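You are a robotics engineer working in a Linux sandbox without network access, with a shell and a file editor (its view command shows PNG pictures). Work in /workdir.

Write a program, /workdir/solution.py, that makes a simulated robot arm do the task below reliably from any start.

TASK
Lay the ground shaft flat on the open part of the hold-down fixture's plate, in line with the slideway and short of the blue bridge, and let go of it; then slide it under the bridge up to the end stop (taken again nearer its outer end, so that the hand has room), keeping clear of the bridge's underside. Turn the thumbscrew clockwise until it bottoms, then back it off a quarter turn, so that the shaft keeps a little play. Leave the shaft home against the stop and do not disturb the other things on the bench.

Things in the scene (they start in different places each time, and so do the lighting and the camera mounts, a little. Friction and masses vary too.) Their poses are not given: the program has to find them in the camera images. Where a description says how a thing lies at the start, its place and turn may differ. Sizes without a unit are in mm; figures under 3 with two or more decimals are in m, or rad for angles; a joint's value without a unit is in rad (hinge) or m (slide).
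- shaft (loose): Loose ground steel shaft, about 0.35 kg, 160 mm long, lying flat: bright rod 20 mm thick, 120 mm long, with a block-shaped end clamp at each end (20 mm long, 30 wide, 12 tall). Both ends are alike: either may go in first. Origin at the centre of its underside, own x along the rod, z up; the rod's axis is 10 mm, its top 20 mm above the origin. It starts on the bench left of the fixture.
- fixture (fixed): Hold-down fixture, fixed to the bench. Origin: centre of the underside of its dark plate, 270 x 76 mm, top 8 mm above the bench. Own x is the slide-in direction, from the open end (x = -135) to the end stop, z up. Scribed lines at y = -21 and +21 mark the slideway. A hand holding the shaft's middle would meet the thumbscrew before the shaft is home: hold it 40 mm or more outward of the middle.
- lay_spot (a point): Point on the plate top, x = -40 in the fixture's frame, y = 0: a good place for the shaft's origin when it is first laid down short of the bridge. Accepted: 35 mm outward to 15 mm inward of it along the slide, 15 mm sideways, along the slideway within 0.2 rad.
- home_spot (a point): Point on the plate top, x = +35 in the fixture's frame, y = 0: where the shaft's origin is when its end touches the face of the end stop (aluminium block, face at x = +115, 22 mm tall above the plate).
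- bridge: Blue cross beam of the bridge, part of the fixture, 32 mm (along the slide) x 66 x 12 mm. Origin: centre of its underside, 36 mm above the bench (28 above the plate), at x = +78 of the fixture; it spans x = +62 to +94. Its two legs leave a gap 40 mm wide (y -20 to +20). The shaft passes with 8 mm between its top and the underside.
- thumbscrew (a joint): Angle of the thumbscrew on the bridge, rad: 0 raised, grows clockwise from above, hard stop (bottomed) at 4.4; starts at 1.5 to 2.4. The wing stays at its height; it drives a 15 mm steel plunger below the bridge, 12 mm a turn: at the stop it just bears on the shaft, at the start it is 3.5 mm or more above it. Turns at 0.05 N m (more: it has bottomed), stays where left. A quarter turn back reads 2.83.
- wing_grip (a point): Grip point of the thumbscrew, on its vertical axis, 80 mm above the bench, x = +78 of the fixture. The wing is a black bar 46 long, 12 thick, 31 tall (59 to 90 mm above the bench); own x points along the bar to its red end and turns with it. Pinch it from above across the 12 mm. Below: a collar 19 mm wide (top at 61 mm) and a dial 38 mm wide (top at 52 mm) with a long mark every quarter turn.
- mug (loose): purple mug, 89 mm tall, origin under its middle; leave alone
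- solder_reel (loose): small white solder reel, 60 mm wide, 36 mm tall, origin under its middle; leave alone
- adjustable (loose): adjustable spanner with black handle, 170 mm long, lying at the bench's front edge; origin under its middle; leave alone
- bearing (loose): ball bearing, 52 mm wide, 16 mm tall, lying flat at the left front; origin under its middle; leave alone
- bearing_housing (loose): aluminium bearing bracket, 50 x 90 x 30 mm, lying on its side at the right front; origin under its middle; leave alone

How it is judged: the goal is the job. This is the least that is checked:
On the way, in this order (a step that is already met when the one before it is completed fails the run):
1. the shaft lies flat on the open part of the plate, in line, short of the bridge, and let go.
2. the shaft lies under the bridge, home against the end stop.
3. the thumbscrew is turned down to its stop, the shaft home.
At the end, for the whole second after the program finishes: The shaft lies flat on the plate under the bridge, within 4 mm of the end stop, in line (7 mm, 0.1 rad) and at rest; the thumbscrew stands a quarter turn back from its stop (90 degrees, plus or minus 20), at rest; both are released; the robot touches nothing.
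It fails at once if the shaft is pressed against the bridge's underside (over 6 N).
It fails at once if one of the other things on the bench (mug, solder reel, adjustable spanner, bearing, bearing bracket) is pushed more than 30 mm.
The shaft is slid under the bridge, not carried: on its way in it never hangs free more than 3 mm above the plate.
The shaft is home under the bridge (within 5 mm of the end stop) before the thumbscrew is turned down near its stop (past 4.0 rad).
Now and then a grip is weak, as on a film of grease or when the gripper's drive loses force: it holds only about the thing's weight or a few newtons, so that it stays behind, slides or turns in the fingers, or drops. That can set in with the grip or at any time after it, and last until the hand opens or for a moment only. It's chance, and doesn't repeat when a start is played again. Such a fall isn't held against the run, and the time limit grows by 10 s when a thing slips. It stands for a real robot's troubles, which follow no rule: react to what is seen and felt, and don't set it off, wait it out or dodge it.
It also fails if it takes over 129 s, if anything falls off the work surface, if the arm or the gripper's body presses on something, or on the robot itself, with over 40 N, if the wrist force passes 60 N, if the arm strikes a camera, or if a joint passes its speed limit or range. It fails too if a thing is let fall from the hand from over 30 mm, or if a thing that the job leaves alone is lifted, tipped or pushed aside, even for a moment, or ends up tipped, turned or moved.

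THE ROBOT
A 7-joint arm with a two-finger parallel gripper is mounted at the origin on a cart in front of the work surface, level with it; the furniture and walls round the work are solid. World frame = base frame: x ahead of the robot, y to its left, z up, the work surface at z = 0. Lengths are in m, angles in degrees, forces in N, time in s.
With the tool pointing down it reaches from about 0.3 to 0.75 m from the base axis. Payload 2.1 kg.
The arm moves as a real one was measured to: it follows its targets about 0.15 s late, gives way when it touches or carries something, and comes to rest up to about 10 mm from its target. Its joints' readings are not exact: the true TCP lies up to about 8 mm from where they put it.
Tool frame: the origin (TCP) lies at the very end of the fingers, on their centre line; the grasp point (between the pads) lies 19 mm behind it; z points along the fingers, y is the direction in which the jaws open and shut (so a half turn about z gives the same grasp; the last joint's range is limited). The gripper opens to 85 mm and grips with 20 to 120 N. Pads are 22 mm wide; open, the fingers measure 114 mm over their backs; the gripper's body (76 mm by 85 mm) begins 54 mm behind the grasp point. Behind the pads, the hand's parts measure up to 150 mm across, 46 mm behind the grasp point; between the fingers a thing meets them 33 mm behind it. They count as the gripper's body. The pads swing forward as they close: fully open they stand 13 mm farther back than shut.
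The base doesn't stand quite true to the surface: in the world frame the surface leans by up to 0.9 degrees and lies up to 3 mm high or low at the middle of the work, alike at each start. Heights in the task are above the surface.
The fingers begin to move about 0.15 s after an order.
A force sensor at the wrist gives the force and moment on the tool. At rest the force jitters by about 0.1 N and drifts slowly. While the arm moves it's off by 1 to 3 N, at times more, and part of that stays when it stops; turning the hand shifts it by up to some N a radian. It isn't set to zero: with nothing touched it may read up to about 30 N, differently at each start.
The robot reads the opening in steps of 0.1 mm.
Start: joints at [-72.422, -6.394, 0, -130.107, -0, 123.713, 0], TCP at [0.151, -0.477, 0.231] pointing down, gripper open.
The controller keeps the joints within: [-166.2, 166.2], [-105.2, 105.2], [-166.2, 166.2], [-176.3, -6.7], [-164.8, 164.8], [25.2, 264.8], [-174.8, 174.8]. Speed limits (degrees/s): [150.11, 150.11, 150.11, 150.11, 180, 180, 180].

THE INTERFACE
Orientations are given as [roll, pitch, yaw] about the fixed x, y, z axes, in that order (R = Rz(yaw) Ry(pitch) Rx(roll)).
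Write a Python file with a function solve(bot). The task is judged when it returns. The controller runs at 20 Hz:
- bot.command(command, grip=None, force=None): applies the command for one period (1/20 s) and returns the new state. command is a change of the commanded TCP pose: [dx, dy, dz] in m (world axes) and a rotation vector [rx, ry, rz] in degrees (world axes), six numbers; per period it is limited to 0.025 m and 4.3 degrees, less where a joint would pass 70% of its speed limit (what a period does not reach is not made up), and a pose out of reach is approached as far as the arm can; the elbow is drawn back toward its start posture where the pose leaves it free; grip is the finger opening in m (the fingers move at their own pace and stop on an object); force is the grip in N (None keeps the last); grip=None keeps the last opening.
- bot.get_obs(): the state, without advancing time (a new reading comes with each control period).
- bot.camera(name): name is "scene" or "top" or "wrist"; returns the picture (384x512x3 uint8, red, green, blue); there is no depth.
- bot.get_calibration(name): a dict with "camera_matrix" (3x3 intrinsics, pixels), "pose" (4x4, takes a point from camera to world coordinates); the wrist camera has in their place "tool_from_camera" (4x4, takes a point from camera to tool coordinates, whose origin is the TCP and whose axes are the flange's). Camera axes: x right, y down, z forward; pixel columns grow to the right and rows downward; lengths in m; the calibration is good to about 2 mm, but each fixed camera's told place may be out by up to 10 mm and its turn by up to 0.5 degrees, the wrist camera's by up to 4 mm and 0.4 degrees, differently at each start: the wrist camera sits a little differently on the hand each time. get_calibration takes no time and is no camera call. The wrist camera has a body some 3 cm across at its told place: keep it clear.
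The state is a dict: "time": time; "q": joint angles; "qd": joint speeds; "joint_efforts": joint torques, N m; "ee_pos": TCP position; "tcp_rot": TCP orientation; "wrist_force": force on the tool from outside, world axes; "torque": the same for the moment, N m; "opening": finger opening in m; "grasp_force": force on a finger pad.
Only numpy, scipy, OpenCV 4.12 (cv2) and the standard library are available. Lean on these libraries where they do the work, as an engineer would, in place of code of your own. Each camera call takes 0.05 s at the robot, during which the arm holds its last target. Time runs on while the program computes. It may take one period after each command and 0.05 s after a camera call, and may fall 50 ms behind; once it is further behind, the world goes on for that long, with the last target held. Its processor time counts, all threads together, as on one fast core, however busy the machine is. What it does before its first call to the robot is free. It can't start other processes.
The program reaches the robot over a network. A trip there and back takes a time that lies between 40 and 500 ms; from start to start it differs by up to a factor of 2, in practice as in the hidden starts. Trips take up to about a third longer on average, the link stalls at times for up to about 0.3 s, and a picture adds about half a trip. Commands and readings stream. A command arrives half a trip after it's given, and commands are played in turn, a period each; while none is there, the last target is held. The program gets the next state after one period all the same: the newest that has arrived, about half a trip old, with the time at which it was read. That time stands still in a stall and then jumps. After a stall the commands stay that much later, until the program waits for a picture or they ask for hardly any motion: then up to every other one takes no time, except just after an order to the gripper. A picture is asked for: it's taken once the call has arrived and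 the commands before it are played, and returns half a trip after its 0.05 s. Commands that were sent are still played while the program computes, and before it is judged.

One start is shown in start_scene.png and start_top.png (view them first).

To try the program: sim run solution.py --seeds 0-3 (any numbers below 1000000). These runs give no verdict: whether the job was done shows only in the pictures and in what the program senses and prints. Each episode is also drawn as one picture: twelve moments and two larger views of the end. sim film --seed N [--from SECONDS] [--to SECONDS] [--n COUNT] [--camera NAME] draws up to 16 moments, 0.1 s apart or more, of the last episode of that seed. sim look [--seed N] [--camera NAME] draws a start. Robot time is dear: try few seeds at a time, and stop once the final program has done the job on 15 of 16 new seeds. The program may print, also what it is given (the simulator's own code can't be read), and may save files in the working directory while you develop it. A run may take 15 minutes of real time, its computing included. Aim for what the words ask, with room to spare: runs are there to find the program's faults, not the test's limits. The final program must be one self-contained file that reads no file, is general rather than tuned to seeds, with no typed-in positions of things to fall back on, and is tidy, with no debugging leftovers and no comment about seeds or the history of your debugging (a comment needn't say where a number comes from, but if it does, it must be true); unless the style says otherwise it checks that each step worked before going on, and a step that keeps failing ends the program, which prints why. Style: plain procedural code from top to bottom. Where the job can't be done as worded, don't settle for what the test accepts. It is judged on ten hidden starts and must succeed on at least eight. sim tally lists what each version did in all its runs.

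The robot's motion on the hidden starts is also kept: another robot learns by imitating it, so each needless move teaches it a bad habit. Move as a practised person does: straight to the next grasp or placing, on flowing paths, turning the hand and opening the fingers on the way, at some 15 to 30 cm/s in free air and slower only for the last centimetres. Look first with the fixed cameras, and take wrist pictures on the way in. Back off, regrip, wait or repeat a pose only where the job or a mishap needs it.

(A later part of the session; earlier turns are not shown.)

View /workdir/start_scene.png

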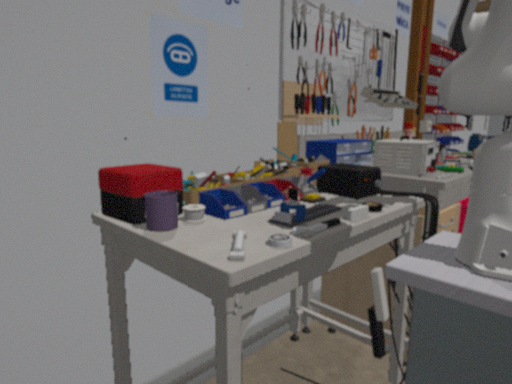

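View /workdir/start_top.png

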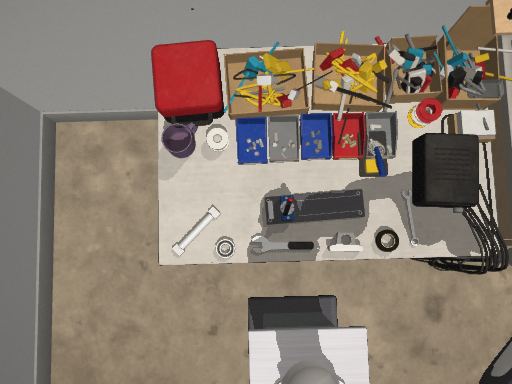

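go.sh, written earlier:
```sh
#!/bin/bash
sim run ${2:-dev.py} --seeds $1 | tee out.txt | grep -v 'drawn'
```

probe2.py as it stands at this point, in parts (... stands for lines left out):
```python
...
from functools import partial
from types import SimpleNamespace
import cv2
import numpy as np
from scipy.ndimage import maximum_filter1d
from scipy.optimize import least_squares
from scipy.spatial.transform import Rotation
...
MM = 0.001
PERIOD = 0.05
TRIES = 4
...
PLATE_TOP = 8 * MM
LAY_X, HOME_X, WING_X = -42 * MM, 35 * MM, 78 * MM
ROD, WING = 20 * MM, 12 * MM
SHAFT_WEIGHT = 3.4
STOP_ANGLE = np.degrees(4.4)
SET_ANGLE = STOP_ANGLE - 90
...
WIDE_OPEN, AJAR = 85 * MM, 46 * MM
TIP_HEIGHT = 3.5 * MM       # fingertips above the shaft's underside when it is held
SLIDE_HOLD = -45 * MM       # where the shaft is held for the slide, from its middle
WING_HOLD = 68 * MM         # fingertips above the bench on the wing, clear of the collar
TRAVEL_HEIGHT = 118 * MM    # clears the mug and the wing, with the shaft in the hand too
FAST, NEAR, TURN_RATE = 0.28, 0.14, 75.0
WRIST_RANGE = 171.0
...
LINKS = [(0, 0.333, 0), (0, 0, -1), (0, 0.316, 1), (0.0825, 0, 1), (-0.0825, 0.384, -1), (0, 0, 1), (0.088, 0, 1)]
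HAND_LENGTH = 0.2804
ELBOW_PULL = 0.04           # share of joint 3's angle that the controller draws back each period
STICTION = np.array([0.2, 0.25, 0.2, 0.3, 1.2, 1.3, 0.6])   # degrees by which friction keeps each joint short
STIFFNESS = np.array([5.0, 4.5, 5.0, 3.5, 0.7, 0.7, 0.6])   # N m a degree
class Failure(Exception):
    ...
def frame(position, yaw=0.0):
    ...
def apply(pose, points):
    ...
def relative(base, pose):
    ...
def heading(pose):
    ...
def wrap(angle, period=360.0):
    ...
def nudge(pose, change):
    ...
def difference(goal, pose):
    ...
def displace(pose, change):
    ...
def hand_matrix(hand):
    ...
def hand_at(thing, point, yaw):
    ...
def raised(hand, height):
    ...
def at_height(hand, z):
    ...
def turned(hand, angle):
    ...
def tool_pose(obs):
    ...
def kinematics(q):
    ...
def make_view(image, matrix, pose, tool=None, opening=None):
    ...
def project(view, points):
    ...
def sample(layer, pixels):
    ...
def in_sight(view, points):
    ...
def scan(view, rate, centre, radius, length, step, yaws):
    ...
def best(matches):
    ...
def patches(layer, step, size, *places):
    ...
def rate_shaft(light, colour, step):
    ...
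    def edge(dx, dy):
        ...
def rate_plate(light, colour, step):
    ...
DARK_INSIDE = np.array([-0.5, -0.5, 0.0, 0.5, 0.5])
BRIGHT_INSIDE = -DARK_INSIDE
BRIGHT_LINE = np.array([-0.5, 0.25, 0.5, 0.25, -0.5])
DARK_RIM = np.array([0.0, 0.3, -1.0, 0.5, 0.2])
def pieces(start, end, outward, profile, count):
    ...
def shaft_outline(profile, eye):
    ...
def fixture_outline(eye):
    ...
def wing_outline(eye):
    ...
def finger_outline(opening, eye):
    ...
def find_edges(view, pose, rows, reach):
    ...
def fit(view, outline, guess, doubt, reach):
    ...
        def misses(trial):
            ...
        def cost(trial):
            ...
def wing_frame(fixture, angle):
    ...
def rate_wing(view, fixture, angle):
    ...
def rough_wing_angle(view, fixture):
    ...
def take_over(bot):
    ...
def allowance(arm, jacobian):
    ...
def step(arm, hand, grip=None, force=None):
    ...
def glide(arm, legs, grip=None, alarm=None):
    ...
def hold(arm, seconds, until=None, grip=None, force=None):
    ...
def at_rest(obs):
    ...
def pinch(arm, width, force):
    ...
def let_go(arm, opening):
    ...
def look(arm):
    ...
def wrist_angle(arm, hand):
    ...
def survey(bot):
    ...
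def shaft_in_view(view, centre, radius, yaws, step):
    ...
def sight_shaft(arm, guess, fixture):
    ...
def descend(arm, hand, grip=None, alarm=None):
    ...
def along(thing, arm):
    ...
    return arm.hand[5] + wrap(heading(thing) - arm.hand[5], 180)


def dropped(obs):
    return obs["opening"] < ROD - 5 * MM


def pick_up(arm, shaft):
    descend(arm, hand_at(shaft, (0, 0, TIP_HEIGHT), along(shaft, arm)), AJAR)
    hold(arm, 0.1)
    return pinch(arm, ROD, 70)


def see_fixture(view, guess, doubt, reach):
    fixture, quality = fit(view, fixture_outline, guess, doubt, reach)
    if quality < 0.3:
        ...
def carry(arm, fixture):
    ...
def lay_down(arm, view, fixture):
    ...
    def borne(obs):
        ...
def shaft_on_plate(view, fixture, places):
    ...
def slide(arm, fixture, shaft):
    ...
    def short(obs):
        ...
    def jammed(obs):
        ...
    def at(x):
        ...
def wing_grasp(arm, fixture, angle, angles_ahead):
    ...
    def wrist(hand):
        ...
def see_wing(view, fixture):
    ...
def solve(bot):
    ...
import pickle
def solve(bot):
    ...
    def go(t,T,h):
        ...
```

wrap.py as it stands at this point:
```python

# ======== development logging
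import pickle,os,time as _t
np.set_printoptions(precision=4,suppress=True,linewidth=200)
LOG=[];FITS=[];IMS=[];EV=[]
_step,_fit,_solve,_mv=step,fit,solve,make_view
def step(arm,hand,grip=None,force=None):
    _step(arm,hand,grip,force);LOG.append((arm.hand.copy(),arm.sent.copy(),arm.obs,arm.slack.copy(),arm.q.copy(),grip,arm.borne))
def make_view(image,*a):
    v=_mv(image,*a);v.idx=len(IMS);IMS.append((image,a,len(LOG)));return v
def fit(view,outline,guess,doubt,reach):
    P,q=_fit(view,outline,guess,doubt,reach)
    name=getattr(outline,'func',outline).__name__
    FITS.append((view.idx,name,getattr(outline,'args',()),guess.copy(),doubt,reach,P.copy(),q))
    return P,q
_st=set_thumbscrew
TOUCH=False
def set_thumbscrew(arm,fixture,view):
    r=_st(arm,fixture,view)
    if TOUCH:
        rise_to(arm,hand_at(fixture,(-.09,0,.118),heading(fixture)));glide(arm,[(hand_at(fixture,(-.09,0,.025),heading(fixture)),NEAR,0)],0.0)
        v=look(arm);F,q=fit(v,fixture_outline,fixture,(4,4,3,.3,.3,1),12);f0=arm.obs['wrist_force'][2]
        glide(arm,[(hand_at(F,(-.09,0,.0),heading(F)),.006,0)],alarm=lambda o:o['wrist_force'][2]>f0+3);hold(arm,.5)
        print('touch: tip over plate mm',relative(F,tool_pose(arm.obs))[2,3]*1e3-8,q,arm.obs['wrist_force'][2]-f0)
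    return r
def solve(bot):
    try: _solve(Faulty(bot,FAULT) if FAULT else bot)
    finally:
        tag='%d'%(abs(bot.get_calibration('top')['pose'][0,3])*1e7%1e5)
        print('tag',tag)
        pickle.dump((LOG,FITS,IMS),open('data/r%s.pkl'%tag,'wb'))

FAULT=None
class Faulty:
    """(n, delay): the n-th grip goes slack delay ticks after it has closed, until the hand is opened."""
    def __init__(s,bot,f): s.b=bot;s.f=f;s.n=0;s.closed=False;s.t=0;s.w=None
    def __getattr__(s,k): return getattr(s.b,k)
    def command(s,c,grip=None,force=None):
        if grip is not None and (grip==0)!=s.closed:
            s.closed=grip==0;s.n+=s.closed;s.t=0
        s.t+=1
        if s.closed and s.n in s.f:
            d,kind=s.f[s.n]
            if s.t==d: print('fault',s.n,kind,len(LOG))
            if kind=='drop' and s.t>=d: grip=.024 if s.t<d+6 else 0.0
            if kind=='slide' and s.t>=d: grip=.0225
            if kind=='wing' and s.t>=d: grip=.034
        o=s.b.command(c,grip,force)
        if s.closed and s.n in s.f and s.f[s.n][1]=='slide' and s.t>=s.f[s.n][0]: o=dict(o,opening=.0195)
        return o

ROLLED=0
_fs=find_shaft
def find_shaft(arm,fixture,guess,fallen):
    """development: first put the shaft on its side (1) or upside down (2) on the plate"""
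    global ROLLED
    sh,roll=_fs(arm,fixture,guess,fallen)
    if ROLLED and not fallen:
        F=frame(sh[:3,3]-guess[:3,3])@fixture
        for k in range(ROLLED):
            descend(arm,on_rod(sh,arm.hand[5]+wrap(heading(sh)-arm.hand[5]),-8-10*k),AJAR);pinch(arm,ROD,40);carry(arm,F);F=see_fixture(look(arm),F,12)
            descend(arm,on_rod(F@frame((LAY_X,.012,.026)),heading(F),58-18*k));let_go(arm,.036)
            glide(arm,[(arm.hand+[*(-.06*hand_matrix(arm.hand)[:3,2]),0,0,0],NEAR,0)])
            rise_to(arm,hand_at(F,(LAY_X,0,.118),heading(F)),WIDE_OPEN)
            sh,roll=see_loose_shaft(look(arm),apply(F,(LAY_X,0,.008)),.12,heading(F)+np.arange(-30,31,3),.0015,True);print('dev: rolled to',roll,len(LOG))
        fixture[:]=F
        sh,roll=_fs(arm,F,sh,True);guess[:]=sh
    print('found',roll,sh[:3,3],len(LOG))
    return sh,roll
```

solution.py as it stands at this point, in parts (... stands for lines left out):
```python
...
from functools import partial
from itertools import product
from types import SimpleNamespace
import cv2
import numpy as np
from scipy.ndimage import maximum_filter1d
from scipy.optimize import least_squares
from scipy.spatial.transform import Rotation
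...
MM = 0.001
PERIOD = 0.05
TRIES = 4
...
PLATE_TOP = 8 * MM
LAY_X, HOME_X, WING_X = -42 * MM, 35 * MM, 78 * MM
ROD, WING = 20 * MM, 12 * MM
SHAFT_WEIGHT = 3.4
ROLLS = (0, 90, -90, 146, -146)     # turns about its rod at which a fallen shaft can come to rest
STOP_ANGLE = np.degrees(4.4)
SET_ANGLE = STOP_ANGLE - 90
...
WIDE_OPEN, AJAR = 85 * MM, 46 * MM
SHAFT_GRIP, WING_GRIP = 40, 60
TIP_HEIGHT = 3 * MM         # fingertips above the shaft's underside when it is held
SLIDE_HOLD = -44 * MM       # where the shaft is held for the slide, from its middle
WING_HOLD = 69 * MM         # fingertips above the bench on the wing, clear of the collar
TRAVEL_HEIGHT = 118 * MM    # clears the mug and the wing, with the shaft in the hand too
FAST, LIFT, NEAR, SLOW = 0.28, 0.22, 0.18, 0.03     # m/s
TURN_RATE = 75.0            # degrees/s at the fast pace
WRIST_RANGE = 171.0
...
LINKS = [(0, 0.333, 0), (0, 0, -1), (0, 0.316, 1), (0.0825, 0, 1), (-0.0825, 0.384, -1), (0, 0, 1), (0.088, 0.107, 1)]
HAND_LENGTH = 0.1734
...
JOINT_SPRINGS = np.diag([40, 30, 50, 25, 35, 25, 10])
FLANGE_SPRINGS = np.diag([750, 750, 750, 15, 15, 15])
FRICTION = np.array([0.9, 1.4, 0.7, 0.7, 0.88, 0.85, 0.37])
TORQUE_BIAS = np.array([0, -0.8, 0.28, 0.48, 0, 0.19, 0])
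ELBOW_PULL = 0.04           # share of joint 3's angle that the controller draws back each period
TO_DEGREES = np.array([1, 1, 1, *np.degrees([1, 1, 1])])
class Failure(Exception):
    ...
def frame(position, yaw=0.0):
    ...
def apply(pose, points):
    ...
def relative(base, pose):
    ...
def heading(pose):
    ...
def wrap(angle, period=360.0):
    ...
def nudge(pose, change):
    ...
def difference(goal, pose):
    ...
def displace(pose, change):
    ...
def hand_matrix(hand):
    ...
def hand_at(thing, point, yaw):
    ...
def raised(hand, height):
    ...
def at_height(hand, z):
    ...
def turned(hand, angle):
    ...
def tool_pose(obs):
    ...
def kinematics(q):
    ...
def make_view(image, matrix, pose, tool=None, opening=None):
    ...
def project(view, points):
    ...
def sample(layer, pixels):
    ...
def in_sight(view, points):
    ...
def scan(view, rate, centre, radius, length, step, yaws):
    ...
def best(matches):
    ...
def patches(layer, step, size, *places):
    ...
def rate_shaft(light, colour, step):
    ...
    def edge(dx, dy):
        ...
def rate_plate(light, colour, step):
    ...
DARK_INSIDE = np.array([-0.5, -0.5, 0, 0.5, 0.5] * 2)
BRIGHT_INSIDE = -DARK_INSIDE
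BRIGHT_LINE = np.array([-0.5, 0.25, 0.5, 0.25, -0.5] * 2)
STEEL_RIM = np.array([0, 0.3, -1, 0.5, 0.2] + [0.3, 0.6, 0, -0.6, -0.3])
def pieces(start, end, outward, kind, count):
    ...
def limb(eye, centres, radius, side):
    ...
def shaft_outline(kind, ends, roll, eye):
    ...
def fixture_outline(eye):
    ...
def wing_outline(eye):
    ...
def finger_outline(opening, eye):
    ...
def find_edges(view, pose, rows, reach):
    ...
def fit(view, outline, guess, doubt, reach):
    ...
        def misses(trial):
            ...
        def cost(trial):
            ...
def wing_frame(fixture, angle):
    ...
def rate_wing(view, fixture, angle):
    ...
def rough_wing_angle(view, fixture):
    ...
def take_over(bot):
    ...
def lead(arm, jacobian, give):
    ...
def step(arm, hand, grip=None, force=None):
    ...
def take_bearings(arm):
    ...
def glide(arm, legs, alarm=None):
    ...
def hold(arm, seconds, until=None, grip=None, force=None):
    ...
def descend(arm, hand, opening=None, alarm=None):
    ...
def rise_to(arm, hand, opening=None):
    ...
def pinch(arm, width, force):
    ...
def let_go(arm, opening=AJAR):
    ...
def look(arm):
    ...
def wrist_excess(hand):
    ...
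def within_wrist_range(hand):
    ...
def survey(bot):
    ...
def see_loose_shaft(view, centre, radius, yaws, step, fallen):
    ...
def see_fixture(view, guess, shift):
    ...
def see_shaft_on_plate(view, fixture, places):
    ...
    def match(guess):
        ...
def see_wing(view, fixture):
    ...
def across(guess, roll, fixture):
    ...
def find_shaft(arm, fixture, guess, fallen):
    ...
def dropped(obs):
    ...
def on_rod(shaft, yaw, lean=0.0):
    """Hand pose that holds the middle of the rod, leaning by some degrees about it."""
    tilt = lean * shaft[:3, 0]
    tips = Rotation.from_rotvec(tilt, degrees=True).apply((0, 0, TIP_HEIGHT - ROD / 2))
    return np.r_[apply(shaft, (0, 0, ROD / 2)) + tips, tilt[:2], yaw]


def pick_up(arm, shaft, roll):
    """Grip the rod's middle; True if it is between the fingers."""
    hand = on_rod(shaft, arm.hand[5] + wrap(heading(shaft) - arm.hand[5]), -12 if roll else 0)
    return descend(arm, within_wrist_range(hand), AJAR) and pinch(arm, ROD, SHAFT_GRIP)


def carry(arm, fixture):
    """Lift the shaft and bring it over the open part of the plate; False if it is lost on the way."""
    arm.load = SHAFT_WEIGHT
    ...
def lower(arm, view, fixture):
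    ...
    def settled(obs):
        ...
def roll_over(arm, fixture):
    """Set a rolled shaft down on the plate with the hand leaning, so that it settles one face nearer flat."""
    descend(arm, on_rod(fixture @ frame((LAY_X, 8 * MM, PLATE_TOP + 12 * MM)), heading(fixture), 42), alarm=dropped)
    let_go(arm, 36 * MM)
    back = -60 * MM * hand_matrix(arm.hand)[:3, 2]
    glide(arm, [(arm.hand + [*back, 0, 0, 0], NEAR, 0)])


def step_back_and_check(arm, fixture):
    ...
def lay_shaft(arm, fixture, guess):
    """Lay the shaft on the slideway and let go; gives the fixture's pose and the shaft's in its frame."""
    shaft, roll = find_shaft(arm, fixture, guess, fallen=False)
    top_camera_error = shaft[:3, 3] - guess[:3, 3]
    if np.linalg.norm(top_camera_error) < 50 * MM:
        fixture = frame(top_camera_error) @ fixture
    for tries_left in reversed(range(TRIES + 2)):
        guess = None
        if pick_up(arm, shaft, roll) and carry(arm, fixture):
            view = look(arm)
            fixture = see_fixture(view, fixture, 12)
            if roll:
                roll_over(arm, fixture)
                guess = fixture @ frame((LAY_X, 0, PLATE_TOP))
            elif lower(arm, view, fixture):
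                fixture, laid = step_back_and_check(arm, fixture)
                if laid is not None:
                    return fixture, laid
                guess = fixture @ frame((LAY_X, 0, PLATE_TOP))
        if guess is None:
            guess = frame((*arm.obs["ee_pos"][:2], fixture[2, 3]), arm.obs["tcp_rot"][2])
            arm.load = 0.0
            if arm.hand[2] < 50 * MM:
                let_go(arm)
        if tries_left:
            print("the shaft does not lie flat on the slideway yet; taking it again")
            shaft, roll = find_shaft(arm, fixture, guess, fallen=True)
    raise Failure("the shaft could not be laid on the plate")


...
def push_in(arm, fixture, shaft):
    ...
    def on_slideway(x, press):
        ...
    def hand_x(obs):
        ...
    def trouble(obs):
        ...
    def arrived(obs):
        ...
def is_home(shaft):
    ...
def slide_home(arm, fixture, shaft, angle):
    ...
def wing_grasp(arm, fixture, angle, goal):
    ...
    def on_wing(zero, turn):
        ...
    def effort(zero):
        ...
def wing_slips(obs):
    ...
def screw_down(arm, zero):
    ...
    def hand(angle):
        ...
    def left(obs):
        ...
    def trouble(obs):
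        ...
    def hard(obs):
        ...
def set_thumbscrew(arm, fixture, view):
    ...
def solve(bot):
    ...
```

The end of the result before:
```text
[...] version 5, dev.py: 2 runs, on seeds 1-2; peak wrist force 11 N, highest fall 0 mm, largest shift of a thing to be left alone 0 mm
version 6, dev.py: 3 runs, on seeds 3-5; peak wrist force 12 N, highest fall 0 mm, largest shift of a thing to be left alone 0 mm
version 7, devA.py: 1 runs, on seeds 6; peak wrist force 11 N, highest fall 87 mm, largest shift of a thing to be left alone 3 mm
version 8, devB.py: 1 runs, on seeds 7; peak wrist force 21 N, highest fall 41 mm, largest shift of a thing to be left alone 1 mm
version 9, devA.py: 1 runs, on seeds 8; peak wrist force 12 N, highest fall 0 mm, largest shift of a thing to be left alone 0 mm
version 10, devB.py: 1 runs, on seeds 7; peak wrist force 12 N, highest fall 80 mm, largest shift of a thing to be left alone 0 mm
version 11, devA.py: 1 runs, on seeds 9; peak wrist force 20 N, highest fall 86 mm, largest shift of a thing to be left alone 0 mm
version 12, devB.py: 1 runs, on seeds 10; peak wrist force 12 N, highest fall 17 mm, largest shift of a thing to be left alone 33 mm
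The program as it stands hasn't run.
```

```bash
cd /workdir && sed -n 330,570p solution.py
```

```bash
cd /workdir && cat solution.py wrap.py > dev.py; echo "ROLLED=1" >> dev.py; ./go.sh 11
```

```text
    for side in (1, -1):
        face, backing, back = side * (opening / MM / 2 + np.array([-0.3, 2, 7]))
        tips += pieces((-11, backing, -15), (-11, back - side, -15), (0, 0, 1), DARK_INSIDE, 3)
        tips += pieces((-8, face, -15), (8, face, -15), (0, -side, 0), DARK_INSIDE, 3)
        flanks += pieces((9.3, face, -18), (9.3, face, -36), (0, -side, 0), DARK_INSIDE, 3)
        flanks += pieces((-11, backing, -18), (-11, backing, -46), (0, side, 0), DARK_INSIDE, 4)
        flanks += pieces((-11, back, -29), (-11, back, -46), (0, -side, 0), DARK_INSIDE, 3)
    return tips, flanks


def find_edges(view, pose, rows, reach):
    """For each piece of an outline: the edge point within reach pixels, its normal and its strength."""
    middle = project(view, apply(pose, rows[:, :3]))
    half = project(view, apply(pose, rows[:, :3] + rows[:, 3:6])) - middle
    outward = project(view, apply(pose, rows[:, :3] + rows[:, 6:9])) - middle
    normal = half[:, ::-1] * [1, -1] / np.linalg.norm(half, axis=1, keepdims=True)
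    normal *= np.sign(np.sum(normal * outward, axis=1, keepdims=True))

    offsets = np.arange(-4 * reach - 8, 4 * reach + 9) / 4
    strips = (middle[:, None, None] + normal[:, None, None] * offsets[:, None, None]
              + half[:, None, None] * np.linspace(-1, 1, 11)[:, None])
    windows = np.lib.stride_tricks.sliding_window_view(sample(view.light, strips).mean(axis=2), 17, axis=1)
    response = (windows[..., ::4] @ rows[:, 9:].reshape(-1, 2, 5).transpose(0, 2, 1)).max(axis=2).clip(0)
    offsets, index = offsets[8:-8], np.arange(len(rows))

    # The pieces vote for a common shift in the thing's own x and y; each then takes its best edge near that.
    gain = np.array([np.sum((project(view, apply(pose, rows[:, :3] + axis * MM)) - middle) * normal, axis=1)
                     for axis in np.eye(3)[:2]])
    shifts = np.mgrid[-reach:reach + 1, -reach:reach + 1].reshape(2, -1).T
    expected = np.clip(shifts @ gain / np.abs(gain).max(), -reach, reach)
    spread = min(3, reach / 3)
    votes = response.clip(0, 0.1) + 0.2 * response.clip(0, 1)
    votes = maximum_filter1d(votes, int(8 * spread) | 1, axis=1) + votes / 2
    tally = votes[index, np.rint(4 * (expected + reach)).astype(int)].sum(axis=1)
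    winner = expected[np.argmax(tally - 0.1 * np.sum(shifts ** 2, axis=1) / reach ** 2)]
    peak = np.argmax(np.sqrt(response) * np.exp(-((offsets - winner[:, None]) / (2 * spread)) ** 2), axis=1)
    clear = 0.02 + 4 * np.exp(-sample(view.light, middle[:, None])[:, 0])
    return middle + normal * offsets[peak, None], normal, np.clip(response[index, peak] / clear, 0, 1)


def fit(view, outline, guess, doubt, reach):
    """Move a pose until its outline lies on the picture's edges; also gives how much of it does, 0 to 1.

    doubt is how far the guess may be off (mm and degrees, own axes), reach how far that is in pixels.
    """
    change, doubt = np.zeros(6), np.array(doubt, float)
    for pixels, slop in ((reach, reach / 2), (6, 1.5), (3, 0.6)):
        pose = nudge(guess, change)
        groups = outline(relative(pose, view.pose)[:3, 3] / MM)
        rows, labels = np.vstack(groups), np.repeat(range(len(groups)), [len(group) for group in groups])
        seen = in_sight(view, apply(pose, rows[:, :3]))
        rows, labels = rows[seen], labels[seen]
        if len(rows) < 8:
            return guess, 0.0
        found, normal, strength = find_edges(view, pose, rows, pixels)

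        def misses(trial):
            return np.sum((project(view, apply(nudge(guess, trial), rows[:, :3])) - found) * normal, axis=1)

        def cost(trial):
            """The guess pulls like a spring, an edge ever less the farther off it is."""
            return np.r_[strength * slop * np.arctan(misses(trial) / slop), 0.5 * trial / doubt]

        change = least_squares(cost, change, method="lm", max_nfev=150, ftol=1e-4).x
    hit = (np.abs(misses(change)) < 1.2) & (strength > 0.5)
    shares = [hit[labels == label].mean() if label in labels else 0.1 for label in range(len(groups))]
    return nudge(guess, change), np.prod(0.05 + 0.95 * np.array(shares)) ** (1 / len(shares))


def wing_frame(fixture, angle):
    return fixture @ frame((WING_X, 0, 0), -angle)


def rate_wing(view, fixture, angle):
    """High where the wing's top would be black along the bar and red at its end."""
    top = np.array([[x, y, 89] for x in (-19, -13, -7, 7, 13, 19, 21) for y in (-3, 0, 3)]) * MM
    rgb = sample(view.rgb, project(view, apply(wing_frame(fixture, angle), top))) + 12
    return np.mean(np.log(rgb[15:, 0] / rgb[15:, 1])) - np.mean(np.log(rgb[:15].max(axis=1)))


def rough_wing_angle(view, fixture):
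    return best((angle, rate_wing(view, fixture, angle)) for angle in np.arange(0, 270, 3.0))[0]


# ---------------------------------------------------------------- motion

def take_over(bot):
    """The program's record of the arm.

    hand is where it is meant to be and sent where it has been ordered to; slack (-1 to 1) tells which
    way friction holds each joint back; borne follows load, the weight in the hand.
    """
    obs = bot.get_obs()
    camera = bot.get_calibration("wrist")
    return SimpleNamespace(bot=bot, obs=obs, hand=np.r_[obs["ee_pos"], 0, 0, obs["tcp_rot"][2]],
                           sent=tool_pose(obs), q=np.array(obs["q"]), slack=-TORQUE_BIAS / FRICTION,
                           load=0.0, borne=0.0, matrix=camera["camera_matrix"],
                           mount=camera["tool_from_camera"], mount_checked=False)


def lead(arm, jacobian, give):
    """How far the order must be ahead of the arm to overcome friction and the weight in the hand."""
    return give @ (FRICTION * arm.slack + TORQUE_BIAS + jacobian[2] * arm.borne)


def step(arm, hand, grip=None, force=None):
    """One control period toward a hand pose."""
    goal = hand_matrix(hand)
    pose, jacobian, give = kinematics(arm.q)
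    inverse = np.linalg.pinv(jacobian)
    advance = np.degrees(inverse @ (difference(goal, pose) / TO_DEGREES))
    advance -= ELBOW_PULL * arm.q[2] * (np.eye(7) - inverse @ jacobian)[2]
    arm.q = arm.q + advance
    arm.slack = np.clip(arm.slack + np.clip(advance / 0.05, -0.3, 0.3), -1, 1)
    arm.borne += np.clip(arm.load - arm.borne, -0.4, 0.4)
    command = difference(displace(goal, lead(arm, jacobian, give)), arm.sent)
    command /= max(1, np.linalg.norm(command[:3]) / 0.024, np.linalg.norm(command[3:]) / 4.2)
    arm.sent, arm.hand = displace(arm.sent, command), hand
    arm.obs = arm.bot.command(command, grip, force)


def take_bearings(arm):
    """Make the record agree with where the arm has really come to rest in free air."""
    tool = tool_pose(arm.obs)
    yaw = arm.hand[5] + wrap(heading(tool) - arm.hand[5])
    arm.hand = np.r_[tool[:3, 3], difference(tool, hand_matrix(np.r_[0, 0, 0, 0, 0, yaw]))[3:5], yaw]
    arm.q = np.array(arm.obs["q"])
    _, jacobian, give = kinematics(arm.q)
    surplus = difference(arm.sent, tool) - lead(arm, jacobian, give)
    arm.slack = np.clip(arm.slack + np.linalg.pinv(give * FRICTION) @ surplus, -1, 1)
    arm.sent = displace(tool, lead(arm, jacobian, give))


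def glide(arm, legs, alarm=None):
    """Run smooth legs that overlap into one flowing move; False if alarm(obs) cut it short.

    A leg is (goal, pace, start) and, if wanted, a finger opening. The pace is in m/s, and turns keep
    in proportion; the leg begins when the share start of the one before has gone by.
    """
    rates, grips = np.zeros((1000, 6)), {}
    last, begin, length, end = arm.hand, 0, 0, 0
    for goal, pace, start, *opening in legs:
        way = goal - last
        cruise = max(np.linalg.norm(way[:3]) / pace, np.linalg.norm(way[3:]) / (TURN_RATE * pace / FAST)) / PERIOD
        ramp = int(np.clip(cruise, 6, 13))
        speed = np.convolve(np.ones(max(int(np.ceil(cruise)), ramp)), np.hanning(ramp + 2)[1:-1])
        begin, length = begin + int(start * length), len(speed)
        rates[begin:begin + length] += np.outer(speed / speed.sum(), way)
        last, end = goal, max(end, begin + length)
        if opening:
            grips[begin] = opening[0]
    for tick, hand in enumerate(arm.hand + np.cumsum(rates[:end], axis=0)):
        step(arm, hand, grips.get(tick))
        if alarm and alarm(arm.obs):
            return False
    return True


def hold(arm, seconds, until=None, grip=None, force=None):
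    """Stay in place for some seconds; True as soon as until(obs) holds."""
    for _ in range(round(seconds / PERIOD)):
        step(arm, arm.hand, grip, force)
        if until and until(arm.obs):
            return True
    return False


def descend(arm, hand, opening=None, alarm=None):
    """Line up over a pose on the way down to it; False if the hand meets something or alarm(obs) holds."""
    free = arm.obs["wrist_force"]
    way = hand - arm.hand
    aside = np.linalg.norm(way[:2]) > 30 * MM or np.linalg.norm(way[3:]) > 12
    legs = [(at_height(hand, arm.hand[2]), FAST if aside else NEAR, 0),
            (at_height(hand, min(arm.hand[2], hand[2] + 12 * MM)), NEAR, 0.7 if aside else 0, opening),
            (hand, SLOW, 0.6 if way[2] < -20 * MM else 0)]
    return glide(arm, legs, lambda obs: np.linalg.norm(obs["wrist_force"] - free) > 12 or (alarm and alarm(obs)))


def rise_to(arm, hand, opening=None):
    """Go straight up to the height of a pose and on to it."""
    glide(arm, [(at_height(arm.hand, hand[2]), LIFT, 0), (hand, FAST, 0.55, opening)])


def pinch(arm, width, force):
    """Close the fingers; True if they are firm on something of that width. A weak grip is taken anew."""
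    for _ in range(2):
        hold(arm, 1.5, lambda obs: obs["grasp_force"] > force / 2 or obs["opening"] < width + 1 * MM, 0.0, force)
        hold(arm, 0.15)
        if not -5 * MM < arm.obs["opening"] - width < 3 * MM:
            return False
        if hold(arm, 0.3, lambda obs: obs["grasp_force"] > force / 2):
            return True
        print("the grip is weak; taking it again")
        let_go(arm)
    return False


def let_go(arm, opening=AJAR):
    """Open the fingers and wait until they are clear."""
    arm.load = 0.0
    if not hold(arm, 3.0, lambda obs: obs["opening"] > opening - 12 * MM, opening):
        raise Failure("the fingers do not open")


def look(arm):
    """Wrist picture at rest. The first with wide open fingers also shows how the camera sits on the hand."""
    hold(arm, 0.35)
    image = arm.bot.camera("wrist")
    arm.obs = arm.bot.get_obs()
    take_bearings(arm)
    tool, opening = tool_pose(arm.obs), arm.obs["opening"]
    if not arm.mount_checked and opening > WIDE_OPEN - 1 * MM:
        fingers, quality = fit(make_view(image, arm.matrix, arm.mount), partial(finger_outline, opening),
                               np.eye(4), (3, 3, 3, 0.01, 0.01, 0.2), 18)
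        if quality > 0.6:
            arm.mount, arm.mount_checked = relative(fingers, arm.mount), True
    return make_view(image, arm.matrix, tool @ arm.mount, tool, opening)


def wrist_excess(hand):
    """Degrees of yaw by which a hand pose lies beyond the range of joint 7."""
    angle = hand[5] - np.degrees(np.arctan2(hand[1], hand[0]))
    return angle - np.clip(angle, -WRIST_RANGE, WRIST_RANGE)


def within_wrist_range(hand):
    return turned(hand, -wrist_excess(hand))


# ---------------------------------------------------------------- finding things

def survey(bot):
    """Rough poses of fixture and shaft and the thumbscrew's angle, from the top camera."""
    camera = bot.get_calibration("top")
    view = make_view(bot.camera("top"), camera["camera_matrix"], camera["pose"])
    plate = scan(view, rate_plate, (0.52, 0, PLATE_TOP), 0.25, 0.3, 5 * MM, np.arange(0, 180, 3))[0]
    fixture, quality = best(fit(view, fixture_outline, plate @ frame((0, 0, -PLATE_TOP), turn),
                                (10, 10, 0.5, 0.1, 0.1, 3), 5) for turn in (0, 180))
    if quality < 0.5:
        raise Failure("the top camera does not show the fixture")
    left = fixture[:3, 3] + (0, 0.3, ROD / 2)
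```

```text
seed 11: stopped at 18.59 s: the program stopped with an error, or used up its computing time (18.59 s, 2.09 s of it while the program computed)
  peaks (forces smoothed over 0.04 s; joint_speed as a share of its limit): {'wrist_N': 24.96, 'joint_speed': 0.58}
  printed:
    Traceback (most recent call last):
      File "/workdir/dev.py", line 918, in solve
        try: _solve(Faulty(bot,FAULT) if FAULT else bot)
             ~~~~~~^^^^^^^^^^^^^^^^^^^^^^^^^^^^^^^^^^^^^
      File "/workdir/dev.py", line 886, in solve
        fixture, shaft = lay_shaft(arm, fixture, shaft)
                         ~~~~~~~~~^^^^^^^^^^^^^^^^^^^^^
      File "/workdir/dev.py", line 731, in lay_shaft
        shaft, roll = find_shaft(arm, fixture, guess, fallen=False)
                      ~~~~~~~~~~^^^^^^^^^^^^^^^^^^^^^^^^^^^^^^^^^^^
      File "/workdir/dev.py", line 956, in find_shaft
        sh,roll=see_loose_shaft(look(arm),apply(F,(LAY_X,0,.008)),.12,heading(F)+np.arange(-30,31,3),.0015,True);print('dev: rolled to',roll,len(LOG))
        ^^^^^^^
    TypeError: cannot unpack non-iterable NoneType object
    tag 16393
1 run
```

```bash
cd /workdir && python3 rep.py 16393 2>&1 | tail -15; ls -t pics | head -3
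```

```text
0 0 fixture  q=0.93 [505.5  20.3   0.1] [ 0.  0. 78.] moved [11.9 -1.6  0.1]
1 73 finger_  q=1.00 [ 3.8 -2.   0.8] [0.  0.  0.1] moved [ 3.8 -2.   0.8]
2 73 shaft_o 0 q=1.00 [475.3 244.4   4.6] [-0.  -0.3 72.9] moved [-1.6 -0.2  4.4]
3 177 fixture  q=1.00 [523.2  19.5   4.5] [-0.  -0.1 77.6] moved [-3.7  0.5 -0.1]
4 280 shaft_o 0 q=0.56 [601.   57.8  26.2] [ 0.5 13.3 94. ] moved [ 4.9 -9.8 13.8]
grip 111 7.1 err(tool) [-0.1  0.5 -2.  -0.   0.  -0.1] dF [ 0.8 -0.1 -1.9] op 34.0
free 114 7.2 err(tool) [ 0.  -1.6 -1.3  0.1 -0.  -0.1] dF [-19.5  -3.4  25.6] op 39.1
grip 116 7.2 err(tool) [ 0.  -1.6 -1.3  0.1 -0.  -0.1] dF [-19.6  -3.5  26. ] op 18.2
free 226 13.4 err(tool) [ 0.8  4.4 -1.  -1.3  0.  -0.3] dF [-0.1  0.  -3.1] op 18.2
film_16_11.png
film_15_10.png
film_14_9.png
```

View /workdir/pics/film_16_11.png

View /workdir/m.png

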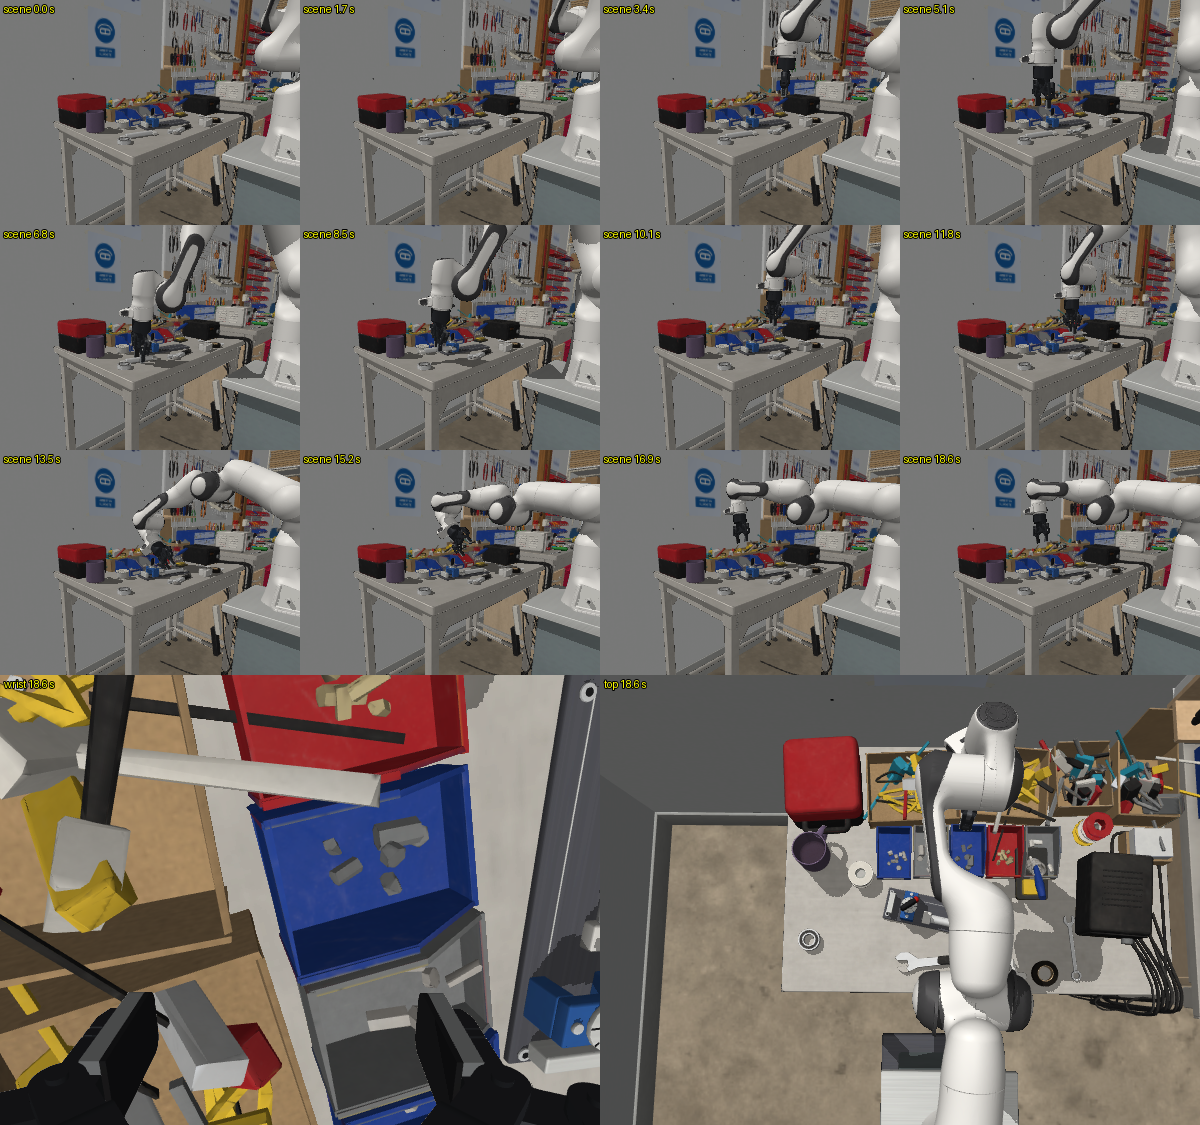

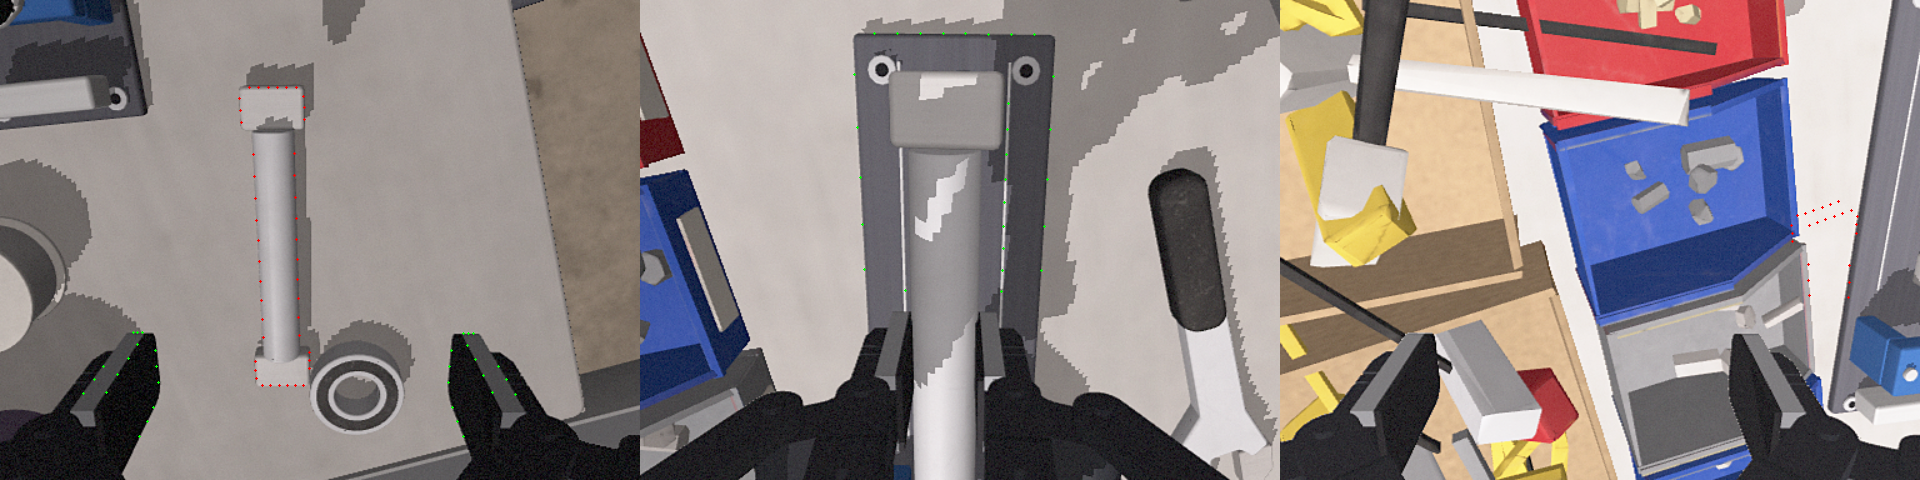

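```bash
cd /workdir && cat rep.py | head -60; python3 rep.py 16393 2 96 130 2>&1 | tail -20; python3 rep.py 16393 5 180 280 2>&1 | tail -20
```

```text
import sys,pickle,numpy as np,cv2
import solution as S
from solution import *
np.set_printoptions(precision=1,suppress=True,linewidth=220)
def load(t): return pickle.load(open(f'data/r{t}.pkl','rb'))
def fits(t,draw=True):
    LOG,FITS,IMS=load(t);out={}
    bb={}
    for f in FITS:
        k=(f[0],f[1])
        if k not in bb or f[7]>bb[k][7]: bb[k]=f
    for i,name,args,guess,doubt,reach,P,q in bb.values():
        print(i,IMS[i][2],name[:7],args[2] if len(args)>2 else '','q=%.2f'%q,P[:3,3]*1e3,Rotation.from_matrix(P[:3,:3]).as_euler('xyz',degrees=True),'moved',relative(guess,P)[:3,3]*1e3)
        v=make_view(IMS[i][0],*IMS[i][1]);k=IMS[i][2]
        if k==0: continue
        im=out.setdefault(k,cv2.resize((255*(IMS[i][0][...,::-1]/255.)**.7).astype('uint8'),None,fx=1.25,fy=1.25))
        rows=np.vstack(getattr(S,name)(*args,relative(P,v.pose)[:3,3]/MM));pts=apply(P,rows[:,:3]);pts=pts[in_sight(v,pts)]
        for p in project(v,pts): cv2.circle(im,tuple(np.rint((p+.5)*1.25-.5).astype(int)),1,{'s':(0,0,255),'f':(0,255,0),'w':(0,255,255)}[name[0]],-1)
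    o=list(out.values())
    while len(o)%3:o.append(0*o[0])
    cv2.imwrite('m.png',np.vstack([np.hstack(o[i:i+3]) for i in range(0,len(o),3)]))
def trace(t,n=4,a=0,b=9999):
    LOG,FITS,IMS=load(t);ks=[i[2] for i in IMS]
    for k,(h,sent,o,sl,q,g,bo) in enumerate(LOG):
        if k in ks and a<=k<b: print('--- picture')
        if k%n or not a<=k<b: continue
        e=difference(tool_pose(o),hand_matrix(h));e[:3]*=1e3
        print(k,'%.2f'%o['time'],np.r_[h[:3]*1e3,h[5]],'err',e,'F',o['wrist_force']-LOG[0][2]['wrist_force'],'%.2f'%o['torque'][2],'op %.1f %.0f'%(o['opening']*1e3,o['grasp_force']),'q7 %.0f'%o['q'][6])
def rests(t):
    LOG,FITS,IMS=load(t);pg=None
    # errors in the tool frame when the fingers first feel something / let go
    for k in range(1,len(LOG)):
        a,b=LOG[k-1][2],LOG[k][2]
        if (a['grasp_force']>5)!=(b['grasp_force']>5):
            o=LOG[k-4][2] if b['grasp_force']>5 else a;H=hand_matrix(LOG[k-1][0]);e=difference(relative(H,tool_pose(o)),np.eye(4));e[:3]*=1e3
            print('grip' if b['grasp_force']>5 else 'free',k,'%.1f'%b['time'],'err(tool)',e,'dF',o['wrist_force']-LOG[min(k+6,len(LOG)-1)][2]['wrist_force'],'op %.1f'%(LOG[k-1 if b['grasp_force']<5 else k+3][2]['opening']*1e3))
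if __name__=='__main__':
    fits(sys.argv[1]);rests(sys.argv[1])
    if len(sys.argv)>2: trace(sys.argv[1],*map(int,sys.argv[2:]))
free 114 7.2 err(tool) [ 0.  -1.6 -1.3  0.1 -0.  -0.1] dF [-19.5  -3.4  25.6] op 39.1
grip 116 7.2 err(tool) [ 0.  -1.6 -1.3  0.1 -0.  -0.1] dF [-19.6  -3.5  26. ] op 18.2
free 226 13.4 err(tool) [ 0.8  4.4 -1.  -1.3  0.  -0.3] dF [-0.1  0.  -3.1] op 18.2
96 6.33 [476.2 244.1   8.9  72.9] err [-5.3 -2.7 25.7  0.2  0.5  0. ] F [ 0.6 -0.  -1.3] 0.05 op 46.0 0 q7 -27
98 6.42 [476.2 244.1   7.8  72.9] err [-3.7 -2.2 15.4  0.2  0.4 -0. ] F [ 0.4  1.  -1.4] 0.05 op 46.0 0 q7 -26
100 6.52 [476.2 244.1   7.6  72.9] err [-2.1 -1.2  8.3  0.3  0.4 -0. ] F [ 0.4  1.2 -0.8] 0.04 op 46.0 0 q7 -25
102 6.64 [476.2 244.1   7.6  72.9] err [-0.6 -0.   4.   0.2  0.2  0. ] F [0.3 1.5 0. ] 0.05 op 46.0 0 q7 -25
104 6.72 [476.2 244.1   7.6  72.9] err [-0.1  0.1  3.1  0.2  0.1  0. ] F [0.6 1.4 0. ] 0.05 op 46.0 0 q7 -25
106 6.78 [476.2 244.1   7.6  72.9] err [ 0.1 -0.1  2.6  0.1  0.   0.1] F [ 0.4  1.2 -0.1] 0.06 op 46.0 0 q7 -25
108 6.88 [476.2 244.1   7.6  72.9] err [ 0.2 -0.3  1.6 -0.  -0.   0.1] F [0.5 1.1 0.2] 0.06 op 46.0 0 q7 -25
110 7.03 [476.2 244.1   7.6  72.9] err [ 0.2 -0.3  0.9 -0.  -0.1  0.2] F [-0.5  0.8  2.2] 0.05 op 46.0 1 q7 -25
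112 7.12 [476.2 244.1   7.6  72.9] err [-1.7  0.6  1.  -0.   0.1  0.1] F [-20.4  -3.2  30.6] -0.08 op 39.1 17 q7 -25
114 7.15 [476.2 244.1   7.6  72.9] err [-3.9  1.4  1.8 -0.   0.2  0.2] F [-1.6  1.9  1.5] 0.07 op 34.0 0 q7 -25
116 7.25 [476.2 244.1   7.6  72.9] err [-2.8  2.1  2.7  0.1  0.   0.2] F [-1.5  1.4  6.3] -0.08 op 19.2 17 q7 -25
118 7.43 [476.2 244.1   7.6  72.9] err [-0.5 -0.8  2.9  0.1 -0.1  0. ] F [-0.1  1.3  1.3] 0.07 op 18.2 41 q7 -26
120 7.54 [476.2 244.1   7.6  72.9] err [-0.4 -0.8  2.9  0.1 -0.   0. ] F [-0.9  0.2  5. ] 0.02 op 18.2 41 q7 -26
122 7.63 [476.2 244.1   8.5  72.9] err [-0.4 -0.7  2.   0.1 -0.1  0. ] F [-0.8  0.4  4.6] 0.01 op 18.2 41 q7 -26
124 7.69 [476.2 244.1  13.7  72.9] err [-0.4 -0.7 -3.1  0.1 -0.   0. ] F [-0.6  0.5  4.1] 0.03 op 18.2 41 q7 -26
126 7.79 [476.2 244.1  26.   72.9] err [ -0.3  -0.6 -15.4   0.1  -0.    0. ] F [-0.5  0.5  3.5] 0.03 op 18.2 41 q7 -27
128 7.92 [476.2 244.1  44.4  72.9] err [ -0.3  -0.6 -33.8   0.   -0.    0. ] F [-0.6  0.5  3.1] 0.01 op 18.2 41 q7 -27
180 11.10 [515.8 -21.3  73.6  78. ] err [ 0.4  0.  -0.  -0.2 -1.1  0. ] F [ 0.5  1.  -2.6] 0.05 op 18.2 41 q7 -82
185 11.38 [512.4 -20.6  73.6  77.9] err [  3.8  -0.6  -0.   -2.4 -11.1   0.1] F [ 0.6  1.  -2.5] 0.05 op 18.2 41 q7 -82
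190 11.59 [506.4 -19.5  73.6  77.8] err [ 10.8  -1.4   1.1  -6.1 -28.3   0.2] F [ 0.2  1.2 -3. ] 0.05 op 18.2 41 q7 -82
195 11.88 [500.5 -18.4  73.6  77.7] err [  7.8  -3.4   6.7  -8.1 -36.2   0.2] F [ 0.1  1.  -2.2] 0.06 op 18.2 41 q7 -84
200 12.12 [497.  -17.8  63.2  77.6] err [  6.5  -3.3  17.8  -6.9 -31.2   0.1] F [ 1.9  1.4 -1. ] 0.05 op 18.2 41 q7 -85
205 12.38 [496.6 -17.7  47.1  77.6] err [  0.2   0.2  25.8  -3.2 -14.8  -0.1] F [ 1.   0.8 -3.2] 0.04 op 18.2 41 q7 -85
210 12.62 [496.6 -17.7  39.8  77.6] err [-2.5  1.3 19.5 -0.6 -3.6 -0.1] F [ 1.7  0.6 -3.8] 0.05 op 18.2 41 q7 -85
215 12.86 [496.6 -17.7  36.7  77.6] err [ 0.1  0.9  4.3  0.1 -1.2 -0.1] F [ 1.4  1.  -4.3] 0.05 op 18.2 41 q7 -85
220 13.11 [496.6 -17.7  36.7  77.6] err [ 4.2  0.3  0.7 -0.  -1.6  0.1] F [ 1.4  0.9 -2.9] 0.06 op 18.2 41 q7 -85
225 13.38 [496.6 -17.7  36.7  77.6] err [ 3.3  0.1 -3.2 -0.  -1.4  0.1] F [ 1.4  0.8 -3.7] 0.05 op 18.2 41 q7 -85
230 13.62 [507.7 -20.1  43.8  77.6] err [-6.5  2.4 -9.9 -0.  -1.5  0.1] F [ 1.4  0.9 -0.8] 0.05 op 36.0 0 q7 -84
235 13.88 [540.8 -27.4  64.9  77.6] err [-39.7   9.4 -31.2  -0.1  -1.5   0.1] F [ 1.6  1.  -0.9] 0.05 op 36.0 0 q7 -84
240 14.12 [546.3 -28.6  71.   77.6] err [-40.3  10.2 -31.3  -0.   -1.5   0.2] F [ 0.3  1.2 -2. ] 0.07 op 36.0 0 q7 -84
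245 14.35 [546.3 -28.6 108.5  77.6] err [-29.6   9.9 -50.8   0.4   0.6   0.4] F [ 0.6  1.2 -0.8] 0.06 op 36.0 0 q7 -83
250 14.62 [544.3 -28.2 122.4  77.6] err [-15.2   6.6 -55.2   1.2   3.6   0.5] F [2.3 1.6 0.2] 0.03 op 36.0 0 q7 -82
255 14.88 [536.2 -26.5 122.4  77.6] err [ -5.    0.3 -33.    3.8  17.4   0.3] F [ 1.2  1.5 -1.5] 0.07 op 37.4 0 q7 -81
260 15.11 [526.2 -24.3 122.4  77.6] err [ 7.3 -3.  -6.6  7.3 34.2  0.1] F [0.9 0.8 0.3] 0.07 op 70.9 0 q7 -80
265 15.38 [517.3 -22.4 122.4  77.6] err [52.3 -4.8 -8.7  9.3 40.1 -0.4] F [ 0.6  1.1 -1.5] 0.07 op 85.0 0 q7 -80
270 15.61 [514.2 -21.7 122.4  77.6] err [101.9  -6.4  -7.3   7.7  34.8  -0.6] F [0.7 1.9 0.2] 0.06 op 85.0 0 q7 -80
275 15.88 [514.1 -21.7 122.4  77.6] err [178.7 -10.4  -2.5   3.8  19.3  -0.8] F [0.7 0.  1. ] 0.04 op 85.0 0 q7 -80
```

```bash
cd /workdir && cat > t9.py <<'E'
from solution import *
import glob,pickle
np.set_printoptions(precision=1,suppress=True,linewidth=200)
def ik(goal,q):
    for _ in range(200):
        p,J,_g=kinematics(q);e=difference(goal,p)/TO_DEGREES
        q=q+np.degrees(J.T@np.linalg.solve(J@J.T+1e-4*np.eye(6),e))*.3;q[3]=min(q[3],-6.7)
    return q,np.linalg.norm(e[:3])*1e3
for x in (.46,.50,.54,.58):
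  for lean,back in ((48,0),(48,.025),(58,0),(58,.06)):
    F=frame((x,0,.002),80);h=on_rod(F@frame((LAY_X,8*MM,.02)),80,lean);h[:3]-=back*hand_matrix(h)[:3,2]
    q,e=ik(hand_matrix(h),np.array([0,40,0,-90,0,90,-80.]));print(x,lean,back,q,round(e,1))
xs=[]
for f in glob.glob('data/r*.pkl'):
    L,FI,I=pickle.load(open(f,'rb'));ff=[a for a in FI if a[1]=='fixture_outline' and a[0]>0 and a[7]>.7]
    if ff: xs.append((*np.round(ff[0][6][:2,3],3),round(heading(ff[0][6]))))
print(np.array(xs)*[1e3,1e3,1])
E
python3 t9.py
```

```text
0.46 48 0 [ -6.2  42.1  -0.6 -96.1   2.8  90.3 -88. ] 0.0
0.46 48 0.025 [ -6.3  43.3  -0.6 -91.1   2.7  86.4 -87.9] 0.0
0.46 58 0 [ -6.6  52.   -0.3 -82.6   2.9  76.6 -87.9] 0.0
0.46 58 0.06 [ -7.   59.7  -0.3 -63.1   2.8  64.8 -87.5] 0.0
0.5 48 0 [ -6.1  48.7  -0.3 -84.    2.9  84.7 -87.4] 0.0
0.5 48 0.025 [ -6.2  50.5  -0.3 -77.9   2.9  80.4 -87.3] 0.0
0.5 58 0 [ -6.5  60.3  -0.  -67.    3.1  69.3 -87.1] 0.0
0.5 58 0.06 [ -8.1  79.4   4.3 -26.8   0.   48.2 -85. ] 3.8
0.54 48 0 [ -6.   56.8   0.  -68.8   3.   77.7 -86.7] 0.0
0.54 48 0.025 [ -6.2  60.1   0.  -60.2   3.   72.3 -86.5] 0.0
0.54 58 0 [ -6.5  75.2   0.5 -39.    3.4  56.4 -85.8] 0.0
0.54 58 0.06 [ -7.   91.6   4.6  -6.7  -0.2  37.6 -84.4] 46.7
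0.58 48 0 [ -6.   70.3   0.4 -43.7   3.1  66.2 -85.7] 0.0
0.58 48 0.025 [ -7.   80.    4.2 -23.5  -0.   55.7 -84.4] 9.5
0.58 58 0 [ -7.1  86.    5.  -19.   -0.1  46.9 -83.9] 47.7
0.58 58 0.06 [ -5.6 108.2   4.3  -6.7   0.1  15.  -83.7] 192.1
[[523.  19.  78.]
 [503.  42.  86.]
 [499.  24. 101.]
 [521.  27.  82.]
 [528.  50.  79.]
 [491. -23.  95.]
 [499. -43.  79.]
 [526. -32.  96.]
 [522.  46.  82.]
 [503.  -1.  97.]
 [496. -38.  81.]]
```

```bash
cd /workdir && python3 - <<'E'
s=open('solution.py').read()
s=s.replace('''def pick_up(arm, shaft, roll):
    """Grip the rod's middle; True if it is between the fingers."""
    hand = on_rod(shaft, arm.hand[5] + wrap(heading(shaft) - arm.hand[5]), -12 if roll else 0)
''','''def pick_up(arm, shaft):
    """Grip the rod's middle; True if it is between the fingers."""
    hand = on_rod(shaft, arm.hand[5] + wrap(heading(shaft) - arm.hand[5]))
''')
s=s.replace("pick_up(arm, shaft, roll) and","pick_up(arm, shaft) and")
s=s.replace('''    descend(arm, on_rod(fixture @ frame((LAY_X, 8 * MM, PLATE_TOP + 12 * MM)), heading(fixture), 42), alarm=dropped)
    let_go(arm, 36 * MM)
    back = -60 * MM * hand_matrix(arm.hand)[:3, 2]
    glide(arm, [(arm.hand + [*back, 0, 0, 0], NEAR, 0)])
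''','''    spot = fixture @ frame((LAY_X, 0, PLATE_TOP + 12 * MM))
    descend(arm, on_rod(spot, heading(fixture), 48), alarm=dropped)
    let_go(arm, 36 * MM)
    back = arm.hand - np.r_[25 * MM * hand_matrix(arm.hand)[:3, 2], 0, 0, 0]
    upright = hand_at(fixture, (LAY_X, 0, TRAVEL_HEIGHT), heading(fixture))
    glide(arm, [(back, NEAR, 0), (at_height(back, 70 * MM), NEAR, 0.5), (upright, FAST, 0.4, WIDE_OPEN)])
''')
open('solution.py','w').write(s)
w=open('wrap.py').read()
a=w.index("        for k in range(ROLLED):");b=w.index("        fixture[:]=F")
w=w[:a]+'''        descend(arm,raised(on_rod(sh,arm.hand[5]+wrap(heading(sh)-arm.hand[5]),-16),.004),.034);pinch(arm,ROD,40);carry(arm,F);F=see_fixture(look(arm),F,12)
        descend(arm,on_rod(F@frame((LAY_X,.008,.021)),heading(F),54));let_go(arm,.036)
        back = arm.hand - np.r_[25 * MM * hand_matrix(arm.hand)[:3, 2], 0, 0, 0]
        glide(arm, [(back, NEAR, 0), (at_height(back, 70 * MM), NEAR, 0.5), (hand_at(F, (LAY_X, 0, TRAVEL_HEIGHT), heading(F)), FAST, 0.4, WIDE_OPEN)])
        sh=F@frame((LAY_X,0,.008))
'''+w[b:]
open('wrap.py','w').write(w)
E
cat solution.py wrap.py > dev.py; echo "ROLLED=1" >> dev.py; ./go.sh 11
```

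```text
seed 11: ran (62.26 s, 2.45 s of it while the program computed)
  peaks (forces smoothed over 0.04 s; joint_speed as a share of its limit): {'wrist_N': 11.47, 'joint_speed': 0.73}
  printed:
    found -90 [ 0.5171 -0.018   0.0173] 355
    the shaft does not lie flat on the slideway yet; taking it again
    found 0 [ 0.5241 -0.0258  0.013 ] 577
    done: the shaft is home and the thumbscrew stands 90 degrees back from its stop
    tag 16393
1 run
```

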